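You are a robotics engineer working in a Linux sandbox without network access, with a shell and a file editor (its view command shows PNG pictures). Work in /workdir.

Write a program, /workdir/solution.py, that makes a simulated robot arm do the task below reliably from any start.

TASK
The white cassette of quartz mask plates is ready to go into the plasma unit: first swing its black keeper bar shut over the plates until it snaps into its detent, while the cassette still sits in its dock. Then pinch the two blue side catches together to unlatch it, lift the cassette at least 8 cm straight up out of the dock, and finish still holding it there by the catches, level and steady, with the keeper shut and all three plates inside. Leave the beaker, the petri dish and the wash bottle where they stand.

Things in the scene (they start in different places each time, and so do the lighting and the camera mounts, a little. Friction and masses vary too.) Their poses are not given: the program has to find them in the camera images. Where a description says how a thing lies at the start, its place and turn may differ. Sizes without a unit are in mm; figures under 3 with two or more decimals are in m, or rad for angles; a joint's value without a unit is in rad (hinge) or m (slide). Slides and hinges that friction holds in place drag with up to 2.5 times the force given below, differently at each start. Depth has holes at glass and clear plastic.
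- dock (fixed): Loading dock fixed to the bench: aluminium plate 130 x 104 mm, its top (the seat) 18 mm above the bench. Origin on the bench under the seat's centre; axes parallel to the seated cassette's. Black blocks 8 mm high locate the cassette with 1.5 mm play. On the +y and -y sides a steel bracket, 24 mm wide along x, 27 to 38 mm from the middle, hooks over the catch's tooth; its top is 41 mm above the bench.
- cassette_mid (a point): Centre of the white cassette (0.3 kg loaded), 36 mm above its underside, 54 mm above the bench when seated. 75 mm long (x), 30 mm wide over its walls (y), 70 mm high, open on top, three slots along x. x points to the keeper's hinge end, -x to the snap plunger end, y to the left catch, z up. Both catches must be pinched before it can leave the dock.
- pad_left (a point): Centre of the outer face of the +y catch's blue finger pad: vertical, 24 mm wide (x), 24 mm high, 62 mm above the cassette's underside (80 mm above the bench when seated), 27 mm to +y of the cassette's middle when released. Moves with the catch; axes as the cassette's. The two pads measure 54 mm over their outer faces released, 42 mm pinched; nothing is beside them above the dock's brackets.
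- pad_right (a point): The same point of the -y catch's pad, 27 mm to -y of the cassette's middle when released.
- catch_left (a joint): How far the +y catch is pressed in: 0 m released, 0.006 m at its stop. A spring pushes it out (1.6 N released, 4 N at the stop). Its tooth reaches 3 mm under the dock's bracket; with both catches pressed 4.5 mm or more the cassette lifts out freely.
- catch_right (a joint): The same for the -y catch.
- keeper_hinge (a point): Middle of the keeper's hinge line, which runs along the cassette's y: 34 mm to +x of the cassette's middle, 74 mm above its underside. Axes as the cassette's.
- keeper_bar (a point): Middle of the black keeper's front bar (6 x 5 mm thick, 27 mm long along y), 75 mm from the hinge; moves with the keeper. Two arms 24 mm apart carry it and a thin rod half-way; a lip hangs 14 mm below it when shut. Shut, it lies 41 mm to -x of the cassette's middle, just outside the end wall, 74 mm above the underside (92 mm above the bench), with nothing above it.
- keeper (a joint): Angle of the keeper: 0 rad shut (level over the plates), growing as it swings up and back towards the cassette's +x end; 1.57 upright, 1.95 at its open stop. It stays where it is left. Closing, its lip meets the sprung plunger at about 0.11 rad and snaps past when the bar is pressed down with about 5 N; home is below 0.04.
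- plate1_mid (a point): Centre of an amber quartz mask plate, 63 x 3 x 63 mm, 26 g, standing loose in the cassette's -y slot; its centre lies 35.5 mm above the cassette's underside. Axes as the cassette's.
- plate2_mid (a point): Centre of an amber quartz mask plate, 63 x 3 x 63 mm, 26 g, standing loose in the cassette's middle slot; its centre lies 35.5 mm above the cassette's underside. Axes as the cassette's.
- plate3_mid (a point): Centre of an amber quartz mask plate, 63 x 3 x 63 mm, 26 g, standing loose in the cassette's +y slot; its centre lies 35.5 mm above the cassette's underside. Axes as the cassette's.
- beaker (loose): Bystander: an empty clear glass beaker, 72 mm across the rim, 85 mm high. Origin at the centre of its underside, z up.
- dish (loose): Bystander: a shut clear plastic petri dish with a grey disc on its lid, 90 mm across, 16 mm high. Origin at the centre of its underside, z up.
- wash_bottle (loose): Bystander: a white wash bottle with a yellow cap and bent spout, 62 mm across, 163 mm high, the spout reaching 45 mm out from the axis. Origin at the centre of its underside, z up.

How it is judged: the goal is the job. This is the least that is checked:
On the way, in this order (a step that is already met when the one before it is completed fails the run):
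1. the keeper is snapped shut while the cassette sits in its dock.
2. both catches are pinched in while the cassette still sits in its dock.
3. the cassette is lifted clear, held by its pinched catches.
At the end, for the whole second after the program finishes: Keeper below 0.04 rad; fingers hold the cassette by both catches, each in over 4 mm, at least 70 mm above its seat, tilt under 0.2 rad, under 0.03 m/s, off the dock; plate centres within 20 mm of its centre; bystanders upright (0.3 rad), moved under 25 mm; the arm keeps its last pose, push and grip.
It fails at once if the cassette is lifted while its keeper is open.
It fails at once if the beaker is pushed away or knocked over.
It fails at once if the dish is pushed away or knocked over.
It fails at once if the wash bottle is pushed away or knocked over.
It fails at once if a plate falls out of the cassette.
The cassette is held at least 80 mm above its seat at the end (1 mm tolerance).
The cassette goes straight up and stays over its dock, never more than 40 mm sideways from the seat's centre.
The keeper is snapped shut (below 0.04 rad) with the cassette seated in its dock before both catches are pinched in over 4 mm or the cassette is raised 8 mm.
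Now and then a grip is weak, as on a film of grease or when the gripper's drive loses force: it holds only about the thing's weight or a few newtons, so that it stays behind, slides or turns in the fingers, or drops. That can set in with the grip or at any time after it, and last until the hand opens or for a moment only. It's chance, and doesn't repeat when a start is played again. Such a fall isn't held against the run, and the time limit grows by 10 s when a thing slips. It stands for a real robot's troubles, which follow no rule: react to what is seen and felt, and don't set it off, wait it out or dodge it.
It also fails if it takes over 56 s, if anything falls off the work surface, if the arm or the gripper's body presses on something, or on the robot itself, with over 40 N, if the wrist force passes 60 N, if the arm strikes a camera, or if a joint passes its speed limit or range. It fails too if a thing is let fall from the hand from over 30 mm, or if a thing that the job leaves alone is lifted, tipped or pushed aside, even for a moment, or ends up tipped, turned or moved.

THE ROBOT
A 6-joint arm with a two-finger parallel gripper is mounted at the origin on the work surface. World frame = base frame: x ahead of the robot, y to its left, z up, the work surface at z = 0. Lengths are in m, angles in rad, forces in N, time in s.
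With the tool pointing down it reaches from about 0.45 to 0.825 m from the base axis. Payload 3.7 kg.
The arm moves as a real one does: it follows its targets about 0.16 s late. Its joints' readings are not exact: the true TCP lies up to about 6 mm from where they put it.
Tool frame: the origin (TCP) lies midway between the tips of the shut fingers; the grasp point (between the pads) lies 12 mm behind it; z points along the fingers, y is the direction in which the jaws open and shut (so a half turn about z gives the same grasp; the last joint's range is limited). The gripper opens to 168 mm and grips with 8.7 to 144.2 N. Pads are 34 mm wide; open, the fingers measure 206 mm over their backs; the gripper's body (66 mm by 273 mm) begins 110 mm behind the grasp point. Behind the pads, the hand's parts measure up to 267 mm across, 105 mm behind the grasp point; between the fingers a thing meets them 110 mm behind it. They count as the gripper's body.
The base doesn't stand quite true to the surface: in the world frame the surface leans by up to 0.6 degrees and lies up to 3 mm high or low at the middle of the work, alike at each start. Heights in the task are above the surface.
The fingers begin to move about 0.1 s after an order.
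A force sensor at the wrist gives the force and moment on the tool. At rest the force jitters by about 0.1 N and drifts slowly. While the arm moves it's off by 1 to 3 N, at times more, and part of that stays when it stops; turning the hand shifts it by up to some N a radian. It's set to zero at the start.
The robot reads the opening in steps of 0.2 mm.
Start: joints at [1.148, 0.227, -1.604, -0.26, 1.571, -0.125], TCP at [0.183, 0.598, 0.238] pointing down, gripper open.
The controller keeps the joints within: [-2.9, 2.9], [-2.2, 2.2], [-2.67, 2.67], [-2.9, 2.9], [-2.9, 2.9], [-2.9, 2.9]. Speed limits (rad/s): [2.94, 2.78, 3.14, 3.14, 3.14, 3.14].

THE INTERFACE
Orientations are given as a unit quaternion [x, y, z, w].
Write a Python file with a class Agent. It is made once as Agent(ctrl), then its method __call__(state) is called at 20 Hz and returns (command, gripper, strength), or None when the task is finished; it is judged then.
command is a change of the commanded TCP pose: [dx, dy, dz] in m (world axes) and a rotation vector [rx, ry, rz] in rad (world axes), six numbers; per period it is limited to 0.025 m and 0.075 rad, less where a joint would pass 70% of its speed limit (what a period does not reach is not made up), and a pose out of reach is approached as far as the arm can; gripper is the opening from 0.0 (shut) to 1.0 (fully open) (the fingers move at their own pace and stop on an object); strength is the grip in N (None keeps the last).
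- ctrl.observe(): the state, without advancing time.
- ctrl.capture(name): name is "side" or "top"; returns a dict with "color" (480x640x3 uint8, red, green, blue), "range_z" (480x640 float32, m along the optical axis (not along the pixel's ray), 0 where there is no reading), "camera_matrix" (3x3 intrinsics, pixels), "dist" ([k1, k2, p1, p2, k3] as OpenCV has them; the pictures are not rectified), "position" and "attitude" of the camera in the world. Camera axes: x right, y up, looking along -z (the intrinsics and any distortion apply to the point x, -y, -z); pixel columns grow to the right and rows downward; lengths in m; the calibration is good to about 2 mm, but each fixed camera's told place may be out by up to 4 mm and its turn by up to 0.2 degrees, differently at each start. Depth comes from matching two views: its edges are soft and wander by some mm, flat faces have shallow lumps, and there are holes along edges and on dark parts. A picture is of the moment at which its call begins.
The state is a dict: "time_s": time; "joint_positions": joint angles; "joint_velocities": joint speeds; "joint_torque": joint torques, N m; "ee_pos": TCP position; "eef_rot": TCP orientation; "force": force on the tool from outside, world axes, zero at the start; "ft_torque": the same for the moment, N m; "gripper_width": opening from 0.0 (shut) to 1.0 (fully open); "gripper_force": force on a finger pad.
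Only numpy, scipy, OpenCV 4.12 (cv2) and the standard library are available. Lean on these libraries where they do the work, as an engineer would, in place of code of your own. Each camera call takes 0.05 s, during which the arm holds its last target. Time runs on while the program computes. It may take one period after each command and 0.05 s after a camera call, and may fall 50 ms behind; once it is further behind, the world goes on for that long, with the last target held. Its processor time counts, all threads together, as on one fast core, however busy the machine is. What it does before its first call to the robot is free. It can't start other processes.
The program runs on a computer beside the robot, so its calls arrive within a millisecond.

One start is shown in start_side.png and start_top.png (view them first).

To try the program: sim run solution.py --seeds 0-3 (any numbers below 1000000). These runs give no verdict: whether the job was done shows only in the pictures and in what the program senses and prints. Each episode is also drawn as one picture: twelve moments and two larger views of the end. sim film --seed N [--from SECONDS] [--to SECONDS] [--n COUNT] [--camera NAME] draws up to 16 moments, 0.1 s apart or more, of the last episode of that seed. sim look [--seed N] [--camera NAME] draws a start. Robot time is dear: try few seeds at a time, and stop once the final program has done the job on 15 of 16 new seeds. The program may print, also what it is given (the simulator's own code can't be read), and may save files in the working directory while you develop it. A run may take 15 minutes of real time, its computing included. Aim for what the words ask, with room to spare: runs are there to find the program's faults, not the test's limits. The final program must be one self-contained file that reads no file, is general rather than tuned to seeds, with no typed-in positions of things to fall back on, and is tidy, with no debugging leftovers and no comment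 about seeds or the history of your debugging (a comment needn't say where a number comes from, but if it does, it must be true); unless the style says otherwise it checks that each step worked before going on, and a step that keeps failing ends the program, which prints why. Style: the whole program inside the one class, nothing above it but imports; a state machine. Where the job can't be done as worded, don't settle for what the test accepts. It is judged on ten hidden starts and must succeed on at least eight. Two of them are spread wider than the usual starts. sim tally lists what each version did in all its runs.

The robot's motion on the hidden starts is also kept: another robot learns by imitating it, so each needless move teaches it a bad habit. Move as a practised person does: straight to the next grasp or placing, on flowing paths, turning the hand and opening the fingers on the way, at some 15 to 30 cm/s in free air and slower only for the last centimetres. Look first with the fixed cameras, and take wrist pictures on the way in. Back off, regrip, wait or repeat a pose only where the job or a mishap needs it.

View /workdir/start_side.png

View /workdir/start_top.png

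```bash
cd /workdir; ls -la; sim --help; sim run --help; sim film --help; sim look --help; python -V; nproc
```

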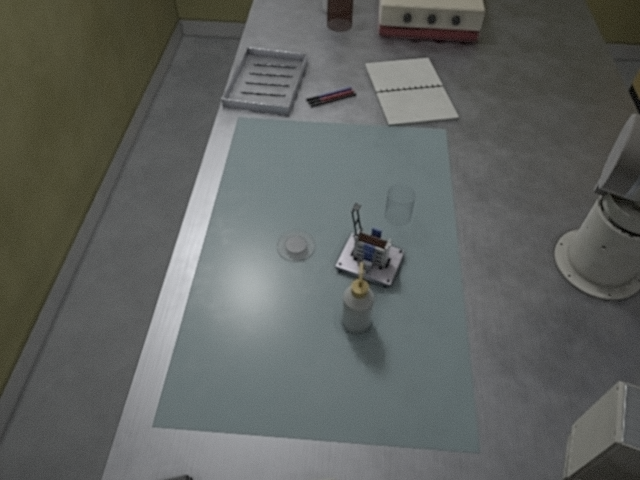

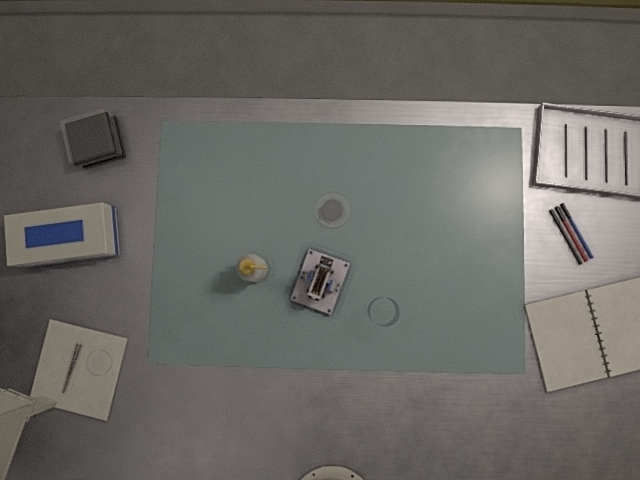

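```text
total 784
drwxr-xr-x  3 agent agent   4096 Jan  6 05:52 .
drwxr-xr-x 23 root  root    4096 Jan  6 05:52 ..
drwxr-xr-x  2 agent agent   4096 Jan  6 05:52 pics
-rw-r--r--  1 agent agent 394203 Jan  1  1970 start_side.png
-rw-r--r--  1 agent agent 392449 Jan  1  1970 start_top.png
usage: sim [-h] {run,look,film,tally} ...

positional arguments:
  {run,look,film,tally}

options:
  -h, --help            show this help message and exit
usage: sim run [-h] [--seeds SEEDS] [--film] program

positional arguments:
  program

options:
  -h, --help     show this help message and exit
  --seeds SEEDS
  --film
usage: sim film [-h] [--seed SEED] [--from START] [--to STOP] [--n N]
                [--camera CAMERA]

options:
  -h, --help       show this help message and exit
  --seed SEED
  --from START
  --to STOP
  --n N
  --camera CAMERA
usage: sim look [-h] [--seed SEED] [--camera CAMERA]

options:
  -h, --help       show this help message and exit
  --seed SEED
  --camera CAMERA
Python 3.13.15
4
```

```bash
cd /workdir; mkdir -p data; cat > cap.py <<'E'
import numpy as np, pickle, time, os
class Agent:
    def __init__(s, ctrl):
        s.c=ctrl
    def __call__(s, st):
        d={'st':st}
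        for n in ('top','side'):
            d[n]=[s.c.capture(n) for _ in range(3)]
        k=len(os.listdir('/workdir/data'))
        pickle.dump(d,open('/workdir/data/c%03d_%d.pkl'%(k,int(abs(d['top'][0]['position'][0])*1e6)),'wb'))
        print(st)
        for n in ('top','side'):
            print({k:v for k,v in d[n][0].items() if k not in('color','range_z')})
        return None
E
sim run cap.py --seeds 0-3; ls data pics; python -c "import matplotlib; print(1)"; pip list 2>/dev/null
```

```text
seed 0: ran (1.6 s)
  peaks (forces smoothed over 0.04 s; joint_speed as a share of its limit): {'wrist_N': 0.02, 'joint_speed': 0.0}
  printed:
    {'time_s': 0.0, 'joint_positions': array([ 1.14790196,  0.22662263, -1.60495549, -0.25952768,  1.5708005 ,
           -0.12510306]), 'joint_velocities': array([ 1.15020260e-03, -6.50212366e-04, -1.98450065e-03, -1.01250307e-03,
           -1.99029137e-03, -6.24549171e-05]), 'joint_torque': array([-2.33366101e-01, -4.97516360e+01,  3.36013180e+01, -8.77989596e+00,
           -8.79628652e-03,  6.37807996e-03]), 'ee_pos': array([0.18318525, 0.59709529, 0.23795865]), 'eef_rot': array([ 8.04179376e-01,  5.94386354e-01, -5.47853462e-04,  3.05062596e-04]), 'force': array([0., 0., 0.]), 'ft_torque': array([-4.17821683e-05, -5.87888456e-04,  3.55619841e-04]), 'gripper_force': 0.0, 'gripper_width': 1.0003094869658373}
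    {'camera_matrix': array([[517.57440263,   0.        , 315.1051805 ],
           [  0.        , 517.57440263, 237.08076479],
           [  0.        ,   0.        ,   1.        ]]), 'dist': array([-0.04723463,  0.        ,  0.        ,  0.        ,  0.        ]), 'position': array([0.50276078, 0.03042916, 1.2542706 ]), 'attitude': array([-0.03806276,  0.04199171,  0.70794289, -0.70399204])}
    {'camera_matrix': array([[540.54914872,   0.        , 326.12122864],
           [  0.        , 540.54914872, 230.58905767],
           [  0.        ,   0.        ,   1.        ]]), 'dist': array([-0.01059401,  0.        ,  0.        ,  0.        ,  0.        ]), 'position': array([0.60890186, 0.79485692, 0.96278647]), 'attitude': array([-6.45716976e-04,  3.62041522e-01,  9.31731733e-01, -2.83107113e-02])}
seed 1: ran (1.6 s)
  peaks (forces smoothed over 0.04 s; joint_speed as a share of its limit): {'wrist_N': 0.02, 'joint_speed': 0.0}
  printed:
    {'time_s': 0.0, 'joint_positions': array([ 1.1479033 ,  0.22662386, -1.60495737, -0.25952902,  1.57080088,
           -0.1250995 ]), 'joint_velocities': array([-0.0003762 ,  0.00042579, -0.00165895, -0.00018571,  0.00225721,
            0.00186351]), 'joint_torque': array([-2.29903780e-01, -4.97725726e+01,  3.36092202e+01, -8.77752486e+00,
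            8.84692870e-03,  1.48598185e-02]), 'ee_pos': array([0.18318417, 0.5970952 , 0.23795717]), 'eef_rot': array([ 8.04180034e-01,  5.94385464e-01, -5.48718072e-04,  3.05331531e-04]), 'force': array([0., 0., 0.]), 'ft_torque': array([0.00681396, 0.00454238, 0.00256758]), 'gripper_force': 0.0, 'gripper_width': 1.0003094869658373}
    {'camera_matrix': array([[517.57440263,   0.        , 315.1051805 ],
           [  0.        , 517.57440263, 237.08076479],
           [  0.        ,   0.        ,   1.        ]]), 'dist': array([-0.04723463,  0.        ,  0.        ,  0.        ,  0.        ]), 'position': array([0.4878598 , 0.04031682, 1.27697433]), 'attitude': array([-0.04237642,  0.04409195,  0.71281869, -0.69867708])}
    {'camera_matrix': array([[540.54914872,   0.        , 326.12122864],
           [  0.        , 540.54914872, 230.58905767],
           [  0.        ,   0.        ,   1.        ]]), 'dist': array([-0.01059401,  0.        ,  0.        ,  0.        ,  0.        ]), 'position': array([0.60849485, 0.80943748, 0.97692207]), 'attitude': array([-0.00749253,  0.3585525 ,  0.9334559 , -0.00663758])}
seed 2: ran (1.6 s)
  peaks (forces smoothed over 0.04 s; joint_speed as a share of its limit): {'wrist_N': 0.02, 'joint_speed': 0.0}
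  printed:
    {'time_s': 0.0, 'joint_positions': array([ 1.14790512,  0.22662391, -1.60495651, -0.2595278 ,  1.57079941,
           -0.12509842]), 'joint_velocities': array([-0.00065146, -0.00095233,  0.00162961,  0.00070256,  0.00118767,
           -0.0016855 ]), 'joint_torque': array([-2.33308744e-01, -4.97866464e+01,  3.36006941e+01, -8.78021425e+00,
           -7.34754186e-03, -1.15093672e-02]), 'ee_pos': array([0.18318349, 0.59709531, 0.23795734]), 'eef_rot': array([ 8.04179816e-01,  5.94385758e-01, -5.48531332e-04,  3.06067567e-04]), 'force': array([0., 0., 0.]), 'ft_torque': array([-0.0001046 ,  0.00098992,  0.00074649]), 'gripper_force': 0.0, 'gripper_width': 1.0003094869658373}
    {'camera_matrix': array([[517.57440263,   0.        , 315.1051805 ],
           [  0.        , 517.57440263, 237.08076479],
           [  0.        ,   0.        ,   1.        ]]), 'dist': array([-0.04723463,  0.        ,  0.        ,  0.        ,  0.        ]), 'position': array([0.49755341, 0.05823792, 1.2799377 ]), 'attitude': array([ 0.03093769, -0.05155975, -0.69988217,  0.71172284])}
    {'camera_matrix': array([[540.54914872,   0.        , 326.12122864],
           [  0.        , 540.54914872, 230.58905767],
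           [  0.        ,   0.        ,   1.        ]]), 'dist': array([-0.01059401,  0.        ,  0.        ,  0.        ,  0.        ]), 'position': array([0.60433914, 0.8122028 , 0.99834099]), 'attitude': array([-0.00739694,  0.35887804,  0.93284024, -0.03099895])}
seed 3: ran (1.6 s)
  peaks (forces smoothed over 0.04 s; joint_speed as a share of its limit): {'wrist_N': 0.02, 'joint_speed': 0.0}
  printed:
    {'time_s': 0.0, 'joint_positions': array([ 1.14790381,  0.22662367, -1.60495785, -0.25952796,  1.57080269,
           -0.12510021]), 'joint_velocities': array([-0.00101497,  0.00113955,  0.00046751,  0.00114194, -0.00058586,
           -0.00116714]), 'joint_torque': array([-2.46671893e-01, -4.98102919e+01,  3.35970971e+01, -8.76230178e+00,
            1.86720232e-04, -2.29803703e-03]), 'ee_pos': array([0.18318314, 0.59709507, 0.23795679]), 'eef_rot': array([ 8.04179672e-01,  5.94385952e-01, -5.49747565e-04,  3.04870335e-04]), 'force': array([0., 0., 0.]), 'ft_torque': array([-0.00536425,  0.00084019,  0.00408931]), 'gripper_force': 0.0, 'gripper_width': 1.0003094869658373}
    {'camera_matrix': array([[517.57440263,   0.        , 315.1051805 ],
           [  0.        , 517.57440263, 237.08076479],
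           [  0.        ,   0.        ,   1.        ]]), 'dist': array([-0.04723463,  0.        ,  0.        ,  0.        ,  0.        ]), 'position': array([0.51082351, 0.04131923, 1.28124532]), 'attitude': array([ 0.03345921, -0.02840095, -0.69827209,  0.7144858 ])}
    {'camera_matrix': array([[540.54914872,   0.        , 326.12122864],
           [  0.        , 540.54914872, 230.58905767],
           [  0.        ,   0.        ,   1.        ]]), 'dist': array([-0.01059401,  0.        ,  0.        ,  0.        ,  0.        ]), 'position': array([0.58849166, 0.81679334, 0.96258919]), 'attitude': array([-0.00368788,  0.37472644,  0.92677137, -0.02571608])}
4 run
data:
c000_510823.pkl
c001_497553.pkl
c002_502760.pkl
c003_487859.pkl

pics:
Traceback (most recent call last):
  File "<string>", line 1, in <module>
    import matplotlib; print(1)
    ^^^^^^^^^^^^^^^^^
ModuleNotFoundError: No module named 'matplotlib'
```

```bash
cd /workdir; sim run cap.py --seeds 4-15 | grep -E "^seed"; ls pics; cat > view.py <<'E'
import numpy as np, pickle, glob, cv2, sys
from scipy.spatial.transform import Rotation as R
def cloud(c):
    h,w=c['range_z'].shape
    u,v=np.meshgrid(np.arange(w),np.arange(h))
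    n=cv2.undistortPoints(np.stack([u,v],-1).reshape(-1,1,2).astype(np.float64),c['camera_matrix'],c['dist']).reshape(h,w,2)
    z=c['range_z']
    p=np.stack([n[...,0]*z,-n[...,1]*z,-z],-1)
    return p@R.from_quat(c['attitude']).as_matrix().T+c['position']
if __name__=='__main__':
    fs=sorted(glob.glob('data/c*.pkl'))
    for n in('top','side'):
        ims=[cv2.resize(pickle.load(open(f,'rb'))[n][0]['color'][...,::-1],(480,360),interpolation=cv2.INTER_AREA) for f in fs]
        cv2.imwrite('all_%s.png'%n,np.vstack([np.hstack(ims[i:i+4]) for i in range(0,16,4)]))
E
python view.py
```

View /workdir/all_top.png

View /workdir/all_side.png

```text
seed 4: ran (1.6 s)
seed 5: ran (1.6 s)
seed 6: ran (1.6 s)
seed 7: ran (1.6 s)
seed 8: ran (1.6 s)
seed 9: ran (1.6 s)
seed 10: ran (1.6 s)
seed 11: ran (1.6 s)
seed 12: ran (1.6 s)
seed 13: ran (1.6 s)
seed 14: ran (1.6 s)
seed 15: ran (1.6 s)
```

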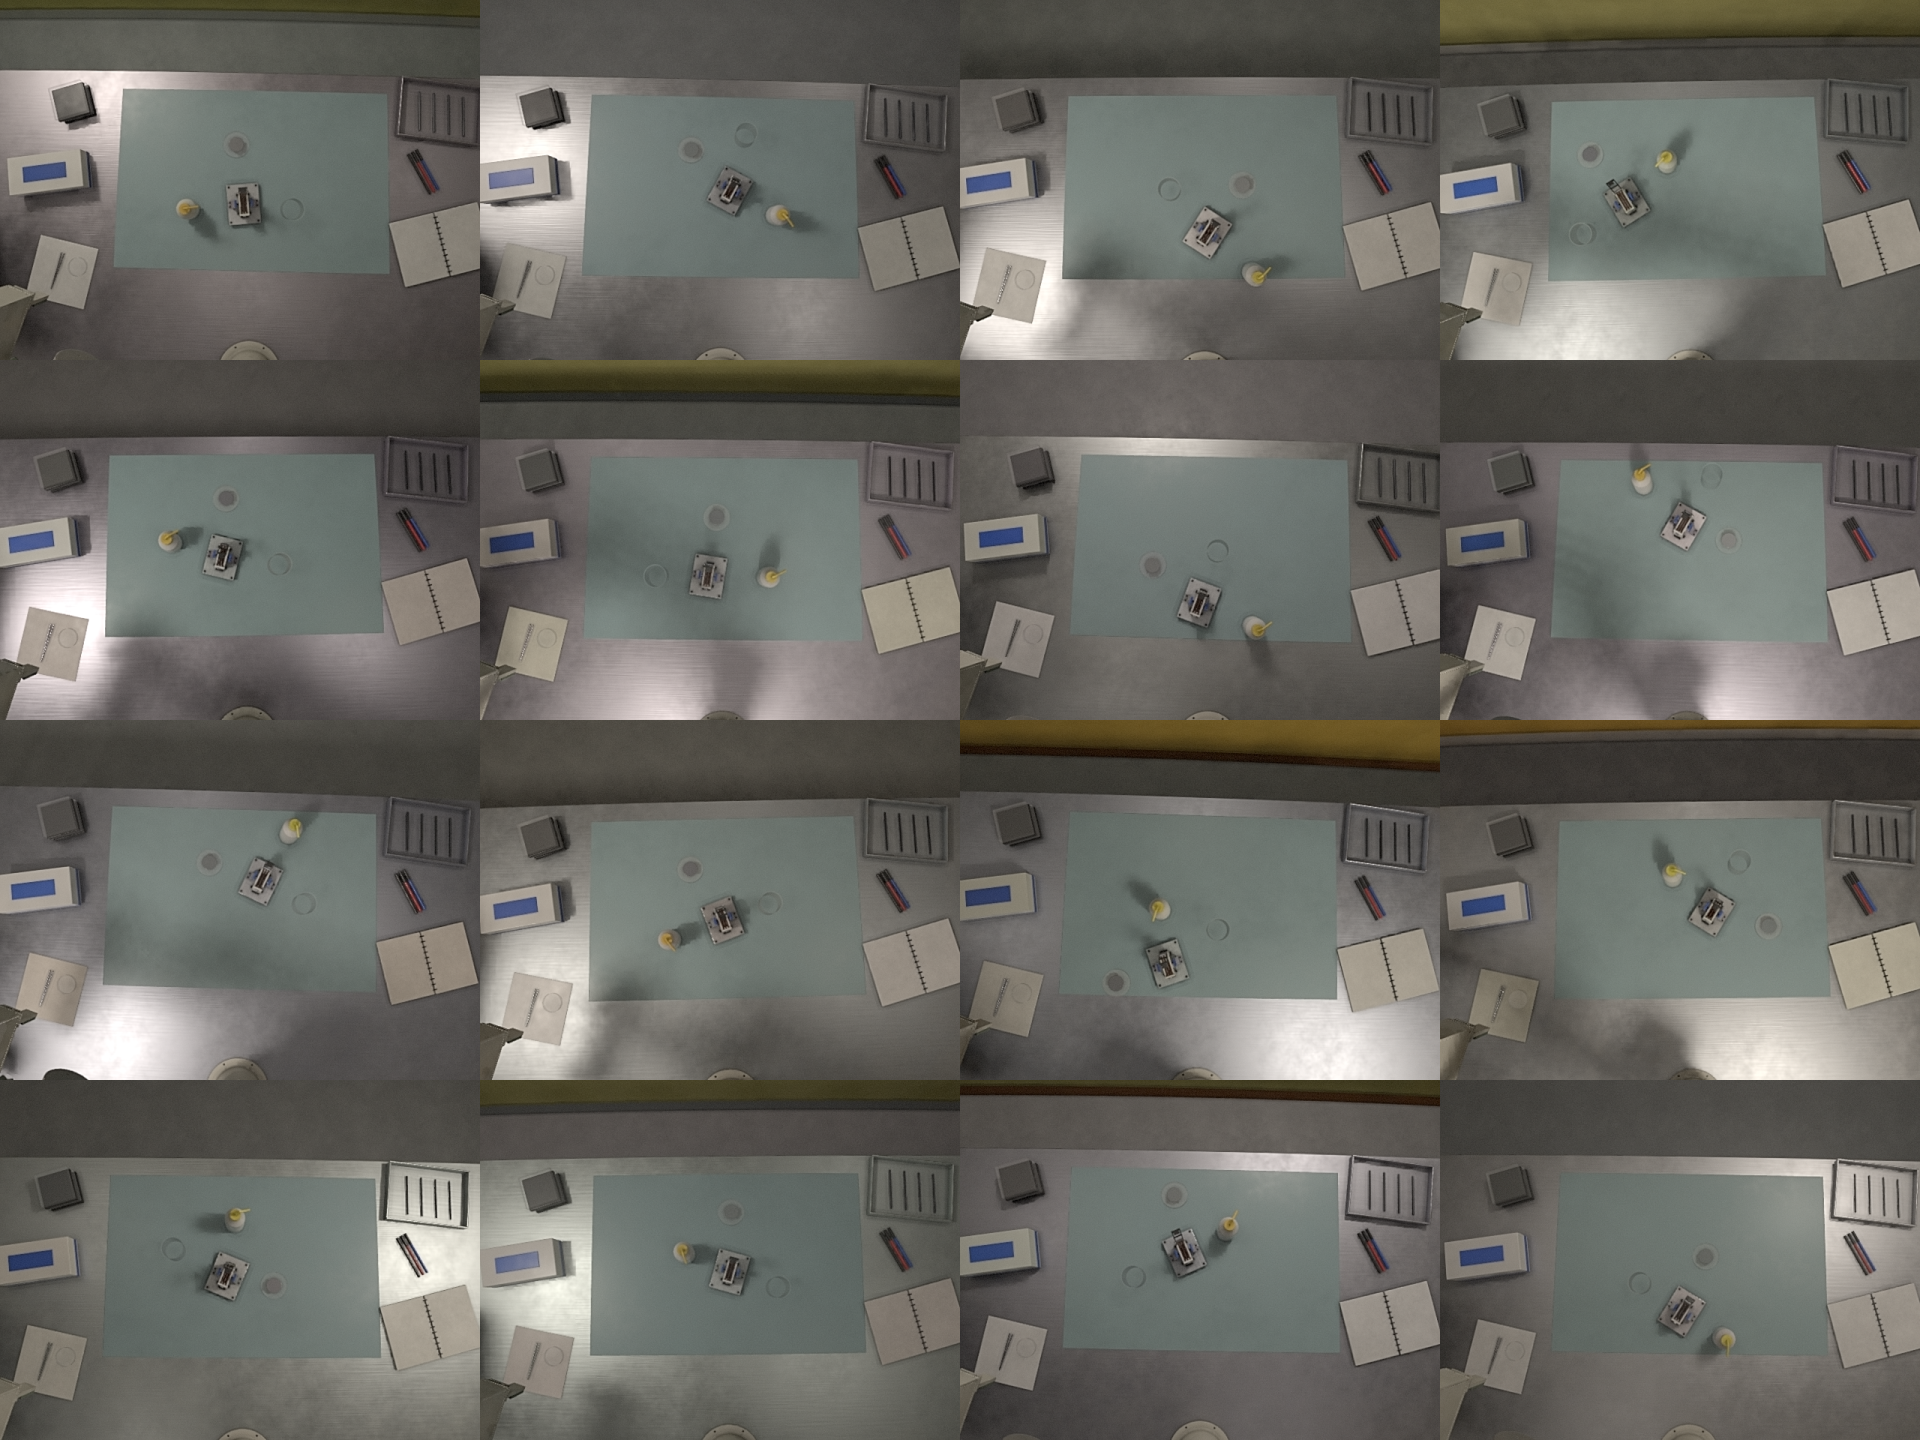

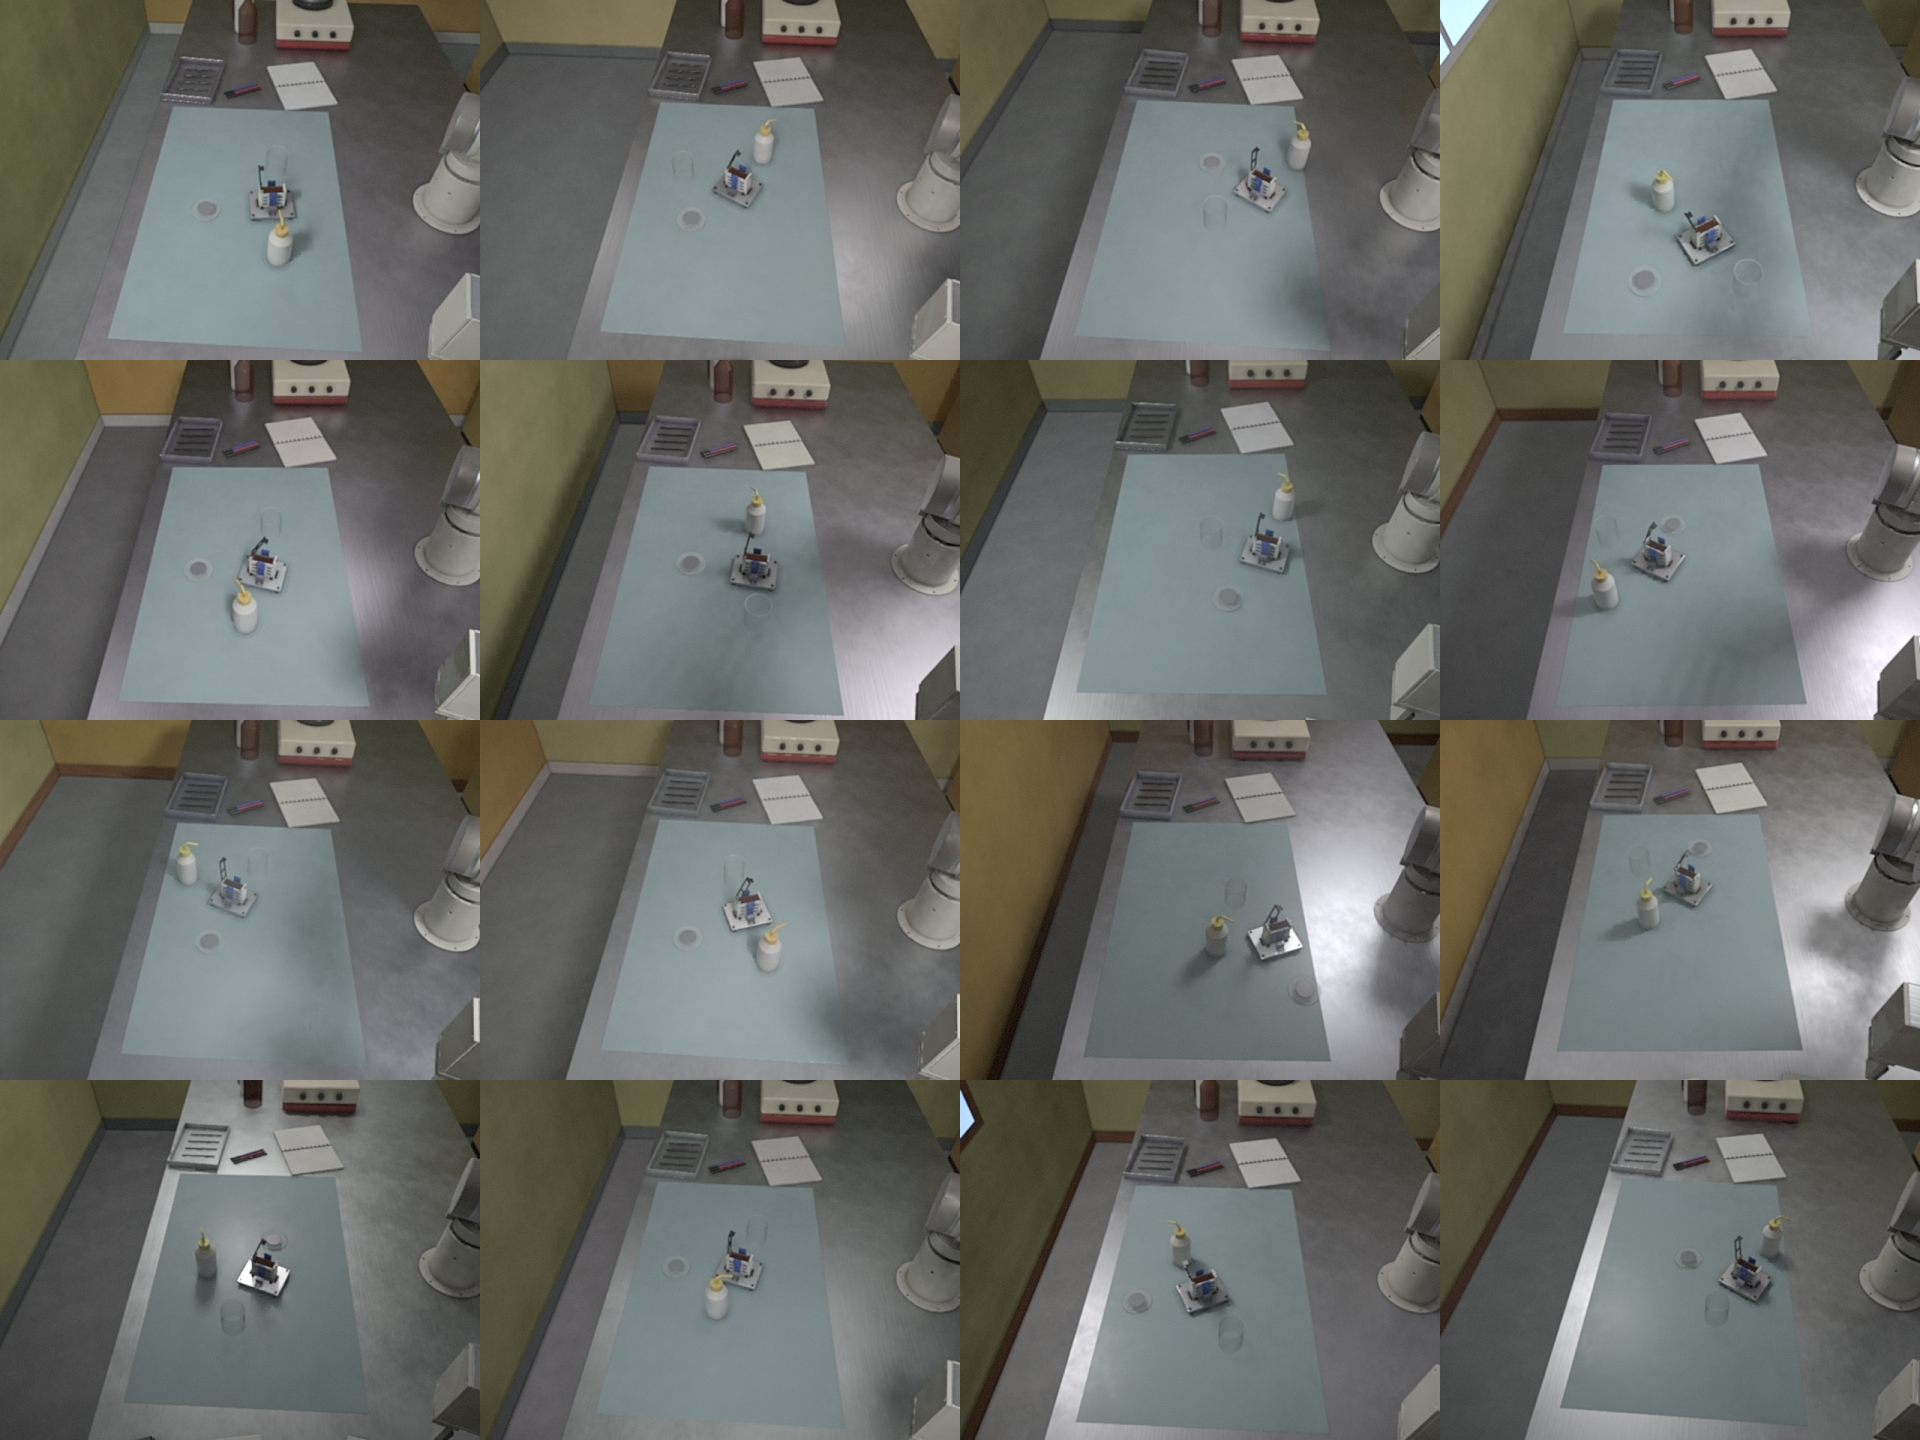

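```bash
cd /workdir; cat > zoom.py <<'E'
from view import *
from scipy import ndimage as ndi
def proj(c,P):
    q=(np.atleast_2d(P)-c['position'])@R.from_quat(c['attitude']).as_matrix()*[1,-1,-1]
    return cv2.projectPoints(q,np.zeros(3),np.zeros(3),c['camera_matrix'],c['dist'])[0].reshape(-1,2)
if __name__=='__main__':
  fs=sorted(glob.glob('data/c*.pkl'))
  rows=[]
  for f in fs:
    d=pickle.load(open(f,'rb')); c=d['top'][0]; P=cloud(c)
    m=(c['range_z']>0)&(P[...,2]>0.01)&(P[...,2]<.12)&(abs(P[...,1])<.35)&(P[...,0]>.3)&(P[...,0]<.9)
    l,n=ndi.label(m); k=np.argmax(np.bincount(l.ravel())[1:])+1
    ctr=np.median(P[l==k],0); ctr[2]=.07; print(f,ctr)
    row=[]
    for n in('top','side'):
        c=d[n][0];u,v=proj(c,ctr)[0].astype(int)
        col=np.mean([x['color'] for x in d[n]],0).astype(np.uint8)
        row.append(cv2.resize(col[v-48:v+48,u-48:u+48,::-1],None,fx=5,fy=5,interpolation=cv2.INTER_CUBIC))
        Z=cloud(c)[...,2];z=cv2.applyColorMap(np.clip((Z+.01)/.18*255,0,255).astype(np.uint8),cv2.COLORMAP_TURBO);z[c['range_z']==0]=0
        row.append(cv2.resize(z[v-48:v+48,u-48:u+48],None,fx=5,fy=5,interpolation=cv2.INTER_NEAREST))
    rows.append(np.hstack(row))
  for i in range(4): cv2.imwrite('z%d.png'%i,np.vstack(rows[4*i:4*i+4]))
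E
python zoom.py
```

View /workdir/z0.png

View /workdir/z2.png

```text
data/c000_510823.pkl [0.53370394 0.02620168 0.07      ]
data/c001_497553.pkl [ 0.60128658 -0.02260652  0.07      ]
data/c002_502760.pkl [ 0.46693444 -0.00559575  0.07      ]
data/c003_487859.pkl [0.56215666 0.19508395 0.07      ]
data/c004_496724.pkl [0.56611289 0.06949881 0.07      ]
data/c005_524780.pkl [0.51972655 0.0454208  0.07      ]
data/c006_485063.pkl [0.43164833 0.03612132 0.07      ]
data/c007_488530.pkl [0.6748419  0.02396909 0.07      ]
data/c008_523533.pkl [ 0.66909268 -0.0590665   0.07      ]
data/c009_495942.pkl [0.56915201 0.01399982 0.07      ]
data/c010_518784.pkl [0.42971416 0.09828524 0.07      ]
data/c011_494930.pkl [ 0.58786629 -0.06714015  0.07      ]
data/c012_507422.pkl [0.57791047 0.05328212 0.07      ]
data/c013_521166.pkl [ 0.58385329 -0.00258729  0.07      ]
data/c014_518248.pkl [0.62586454 0.06082079 0.07      ]
data/c015_493164.pkl [0.45052767 0.03314344 0.07      ]
```

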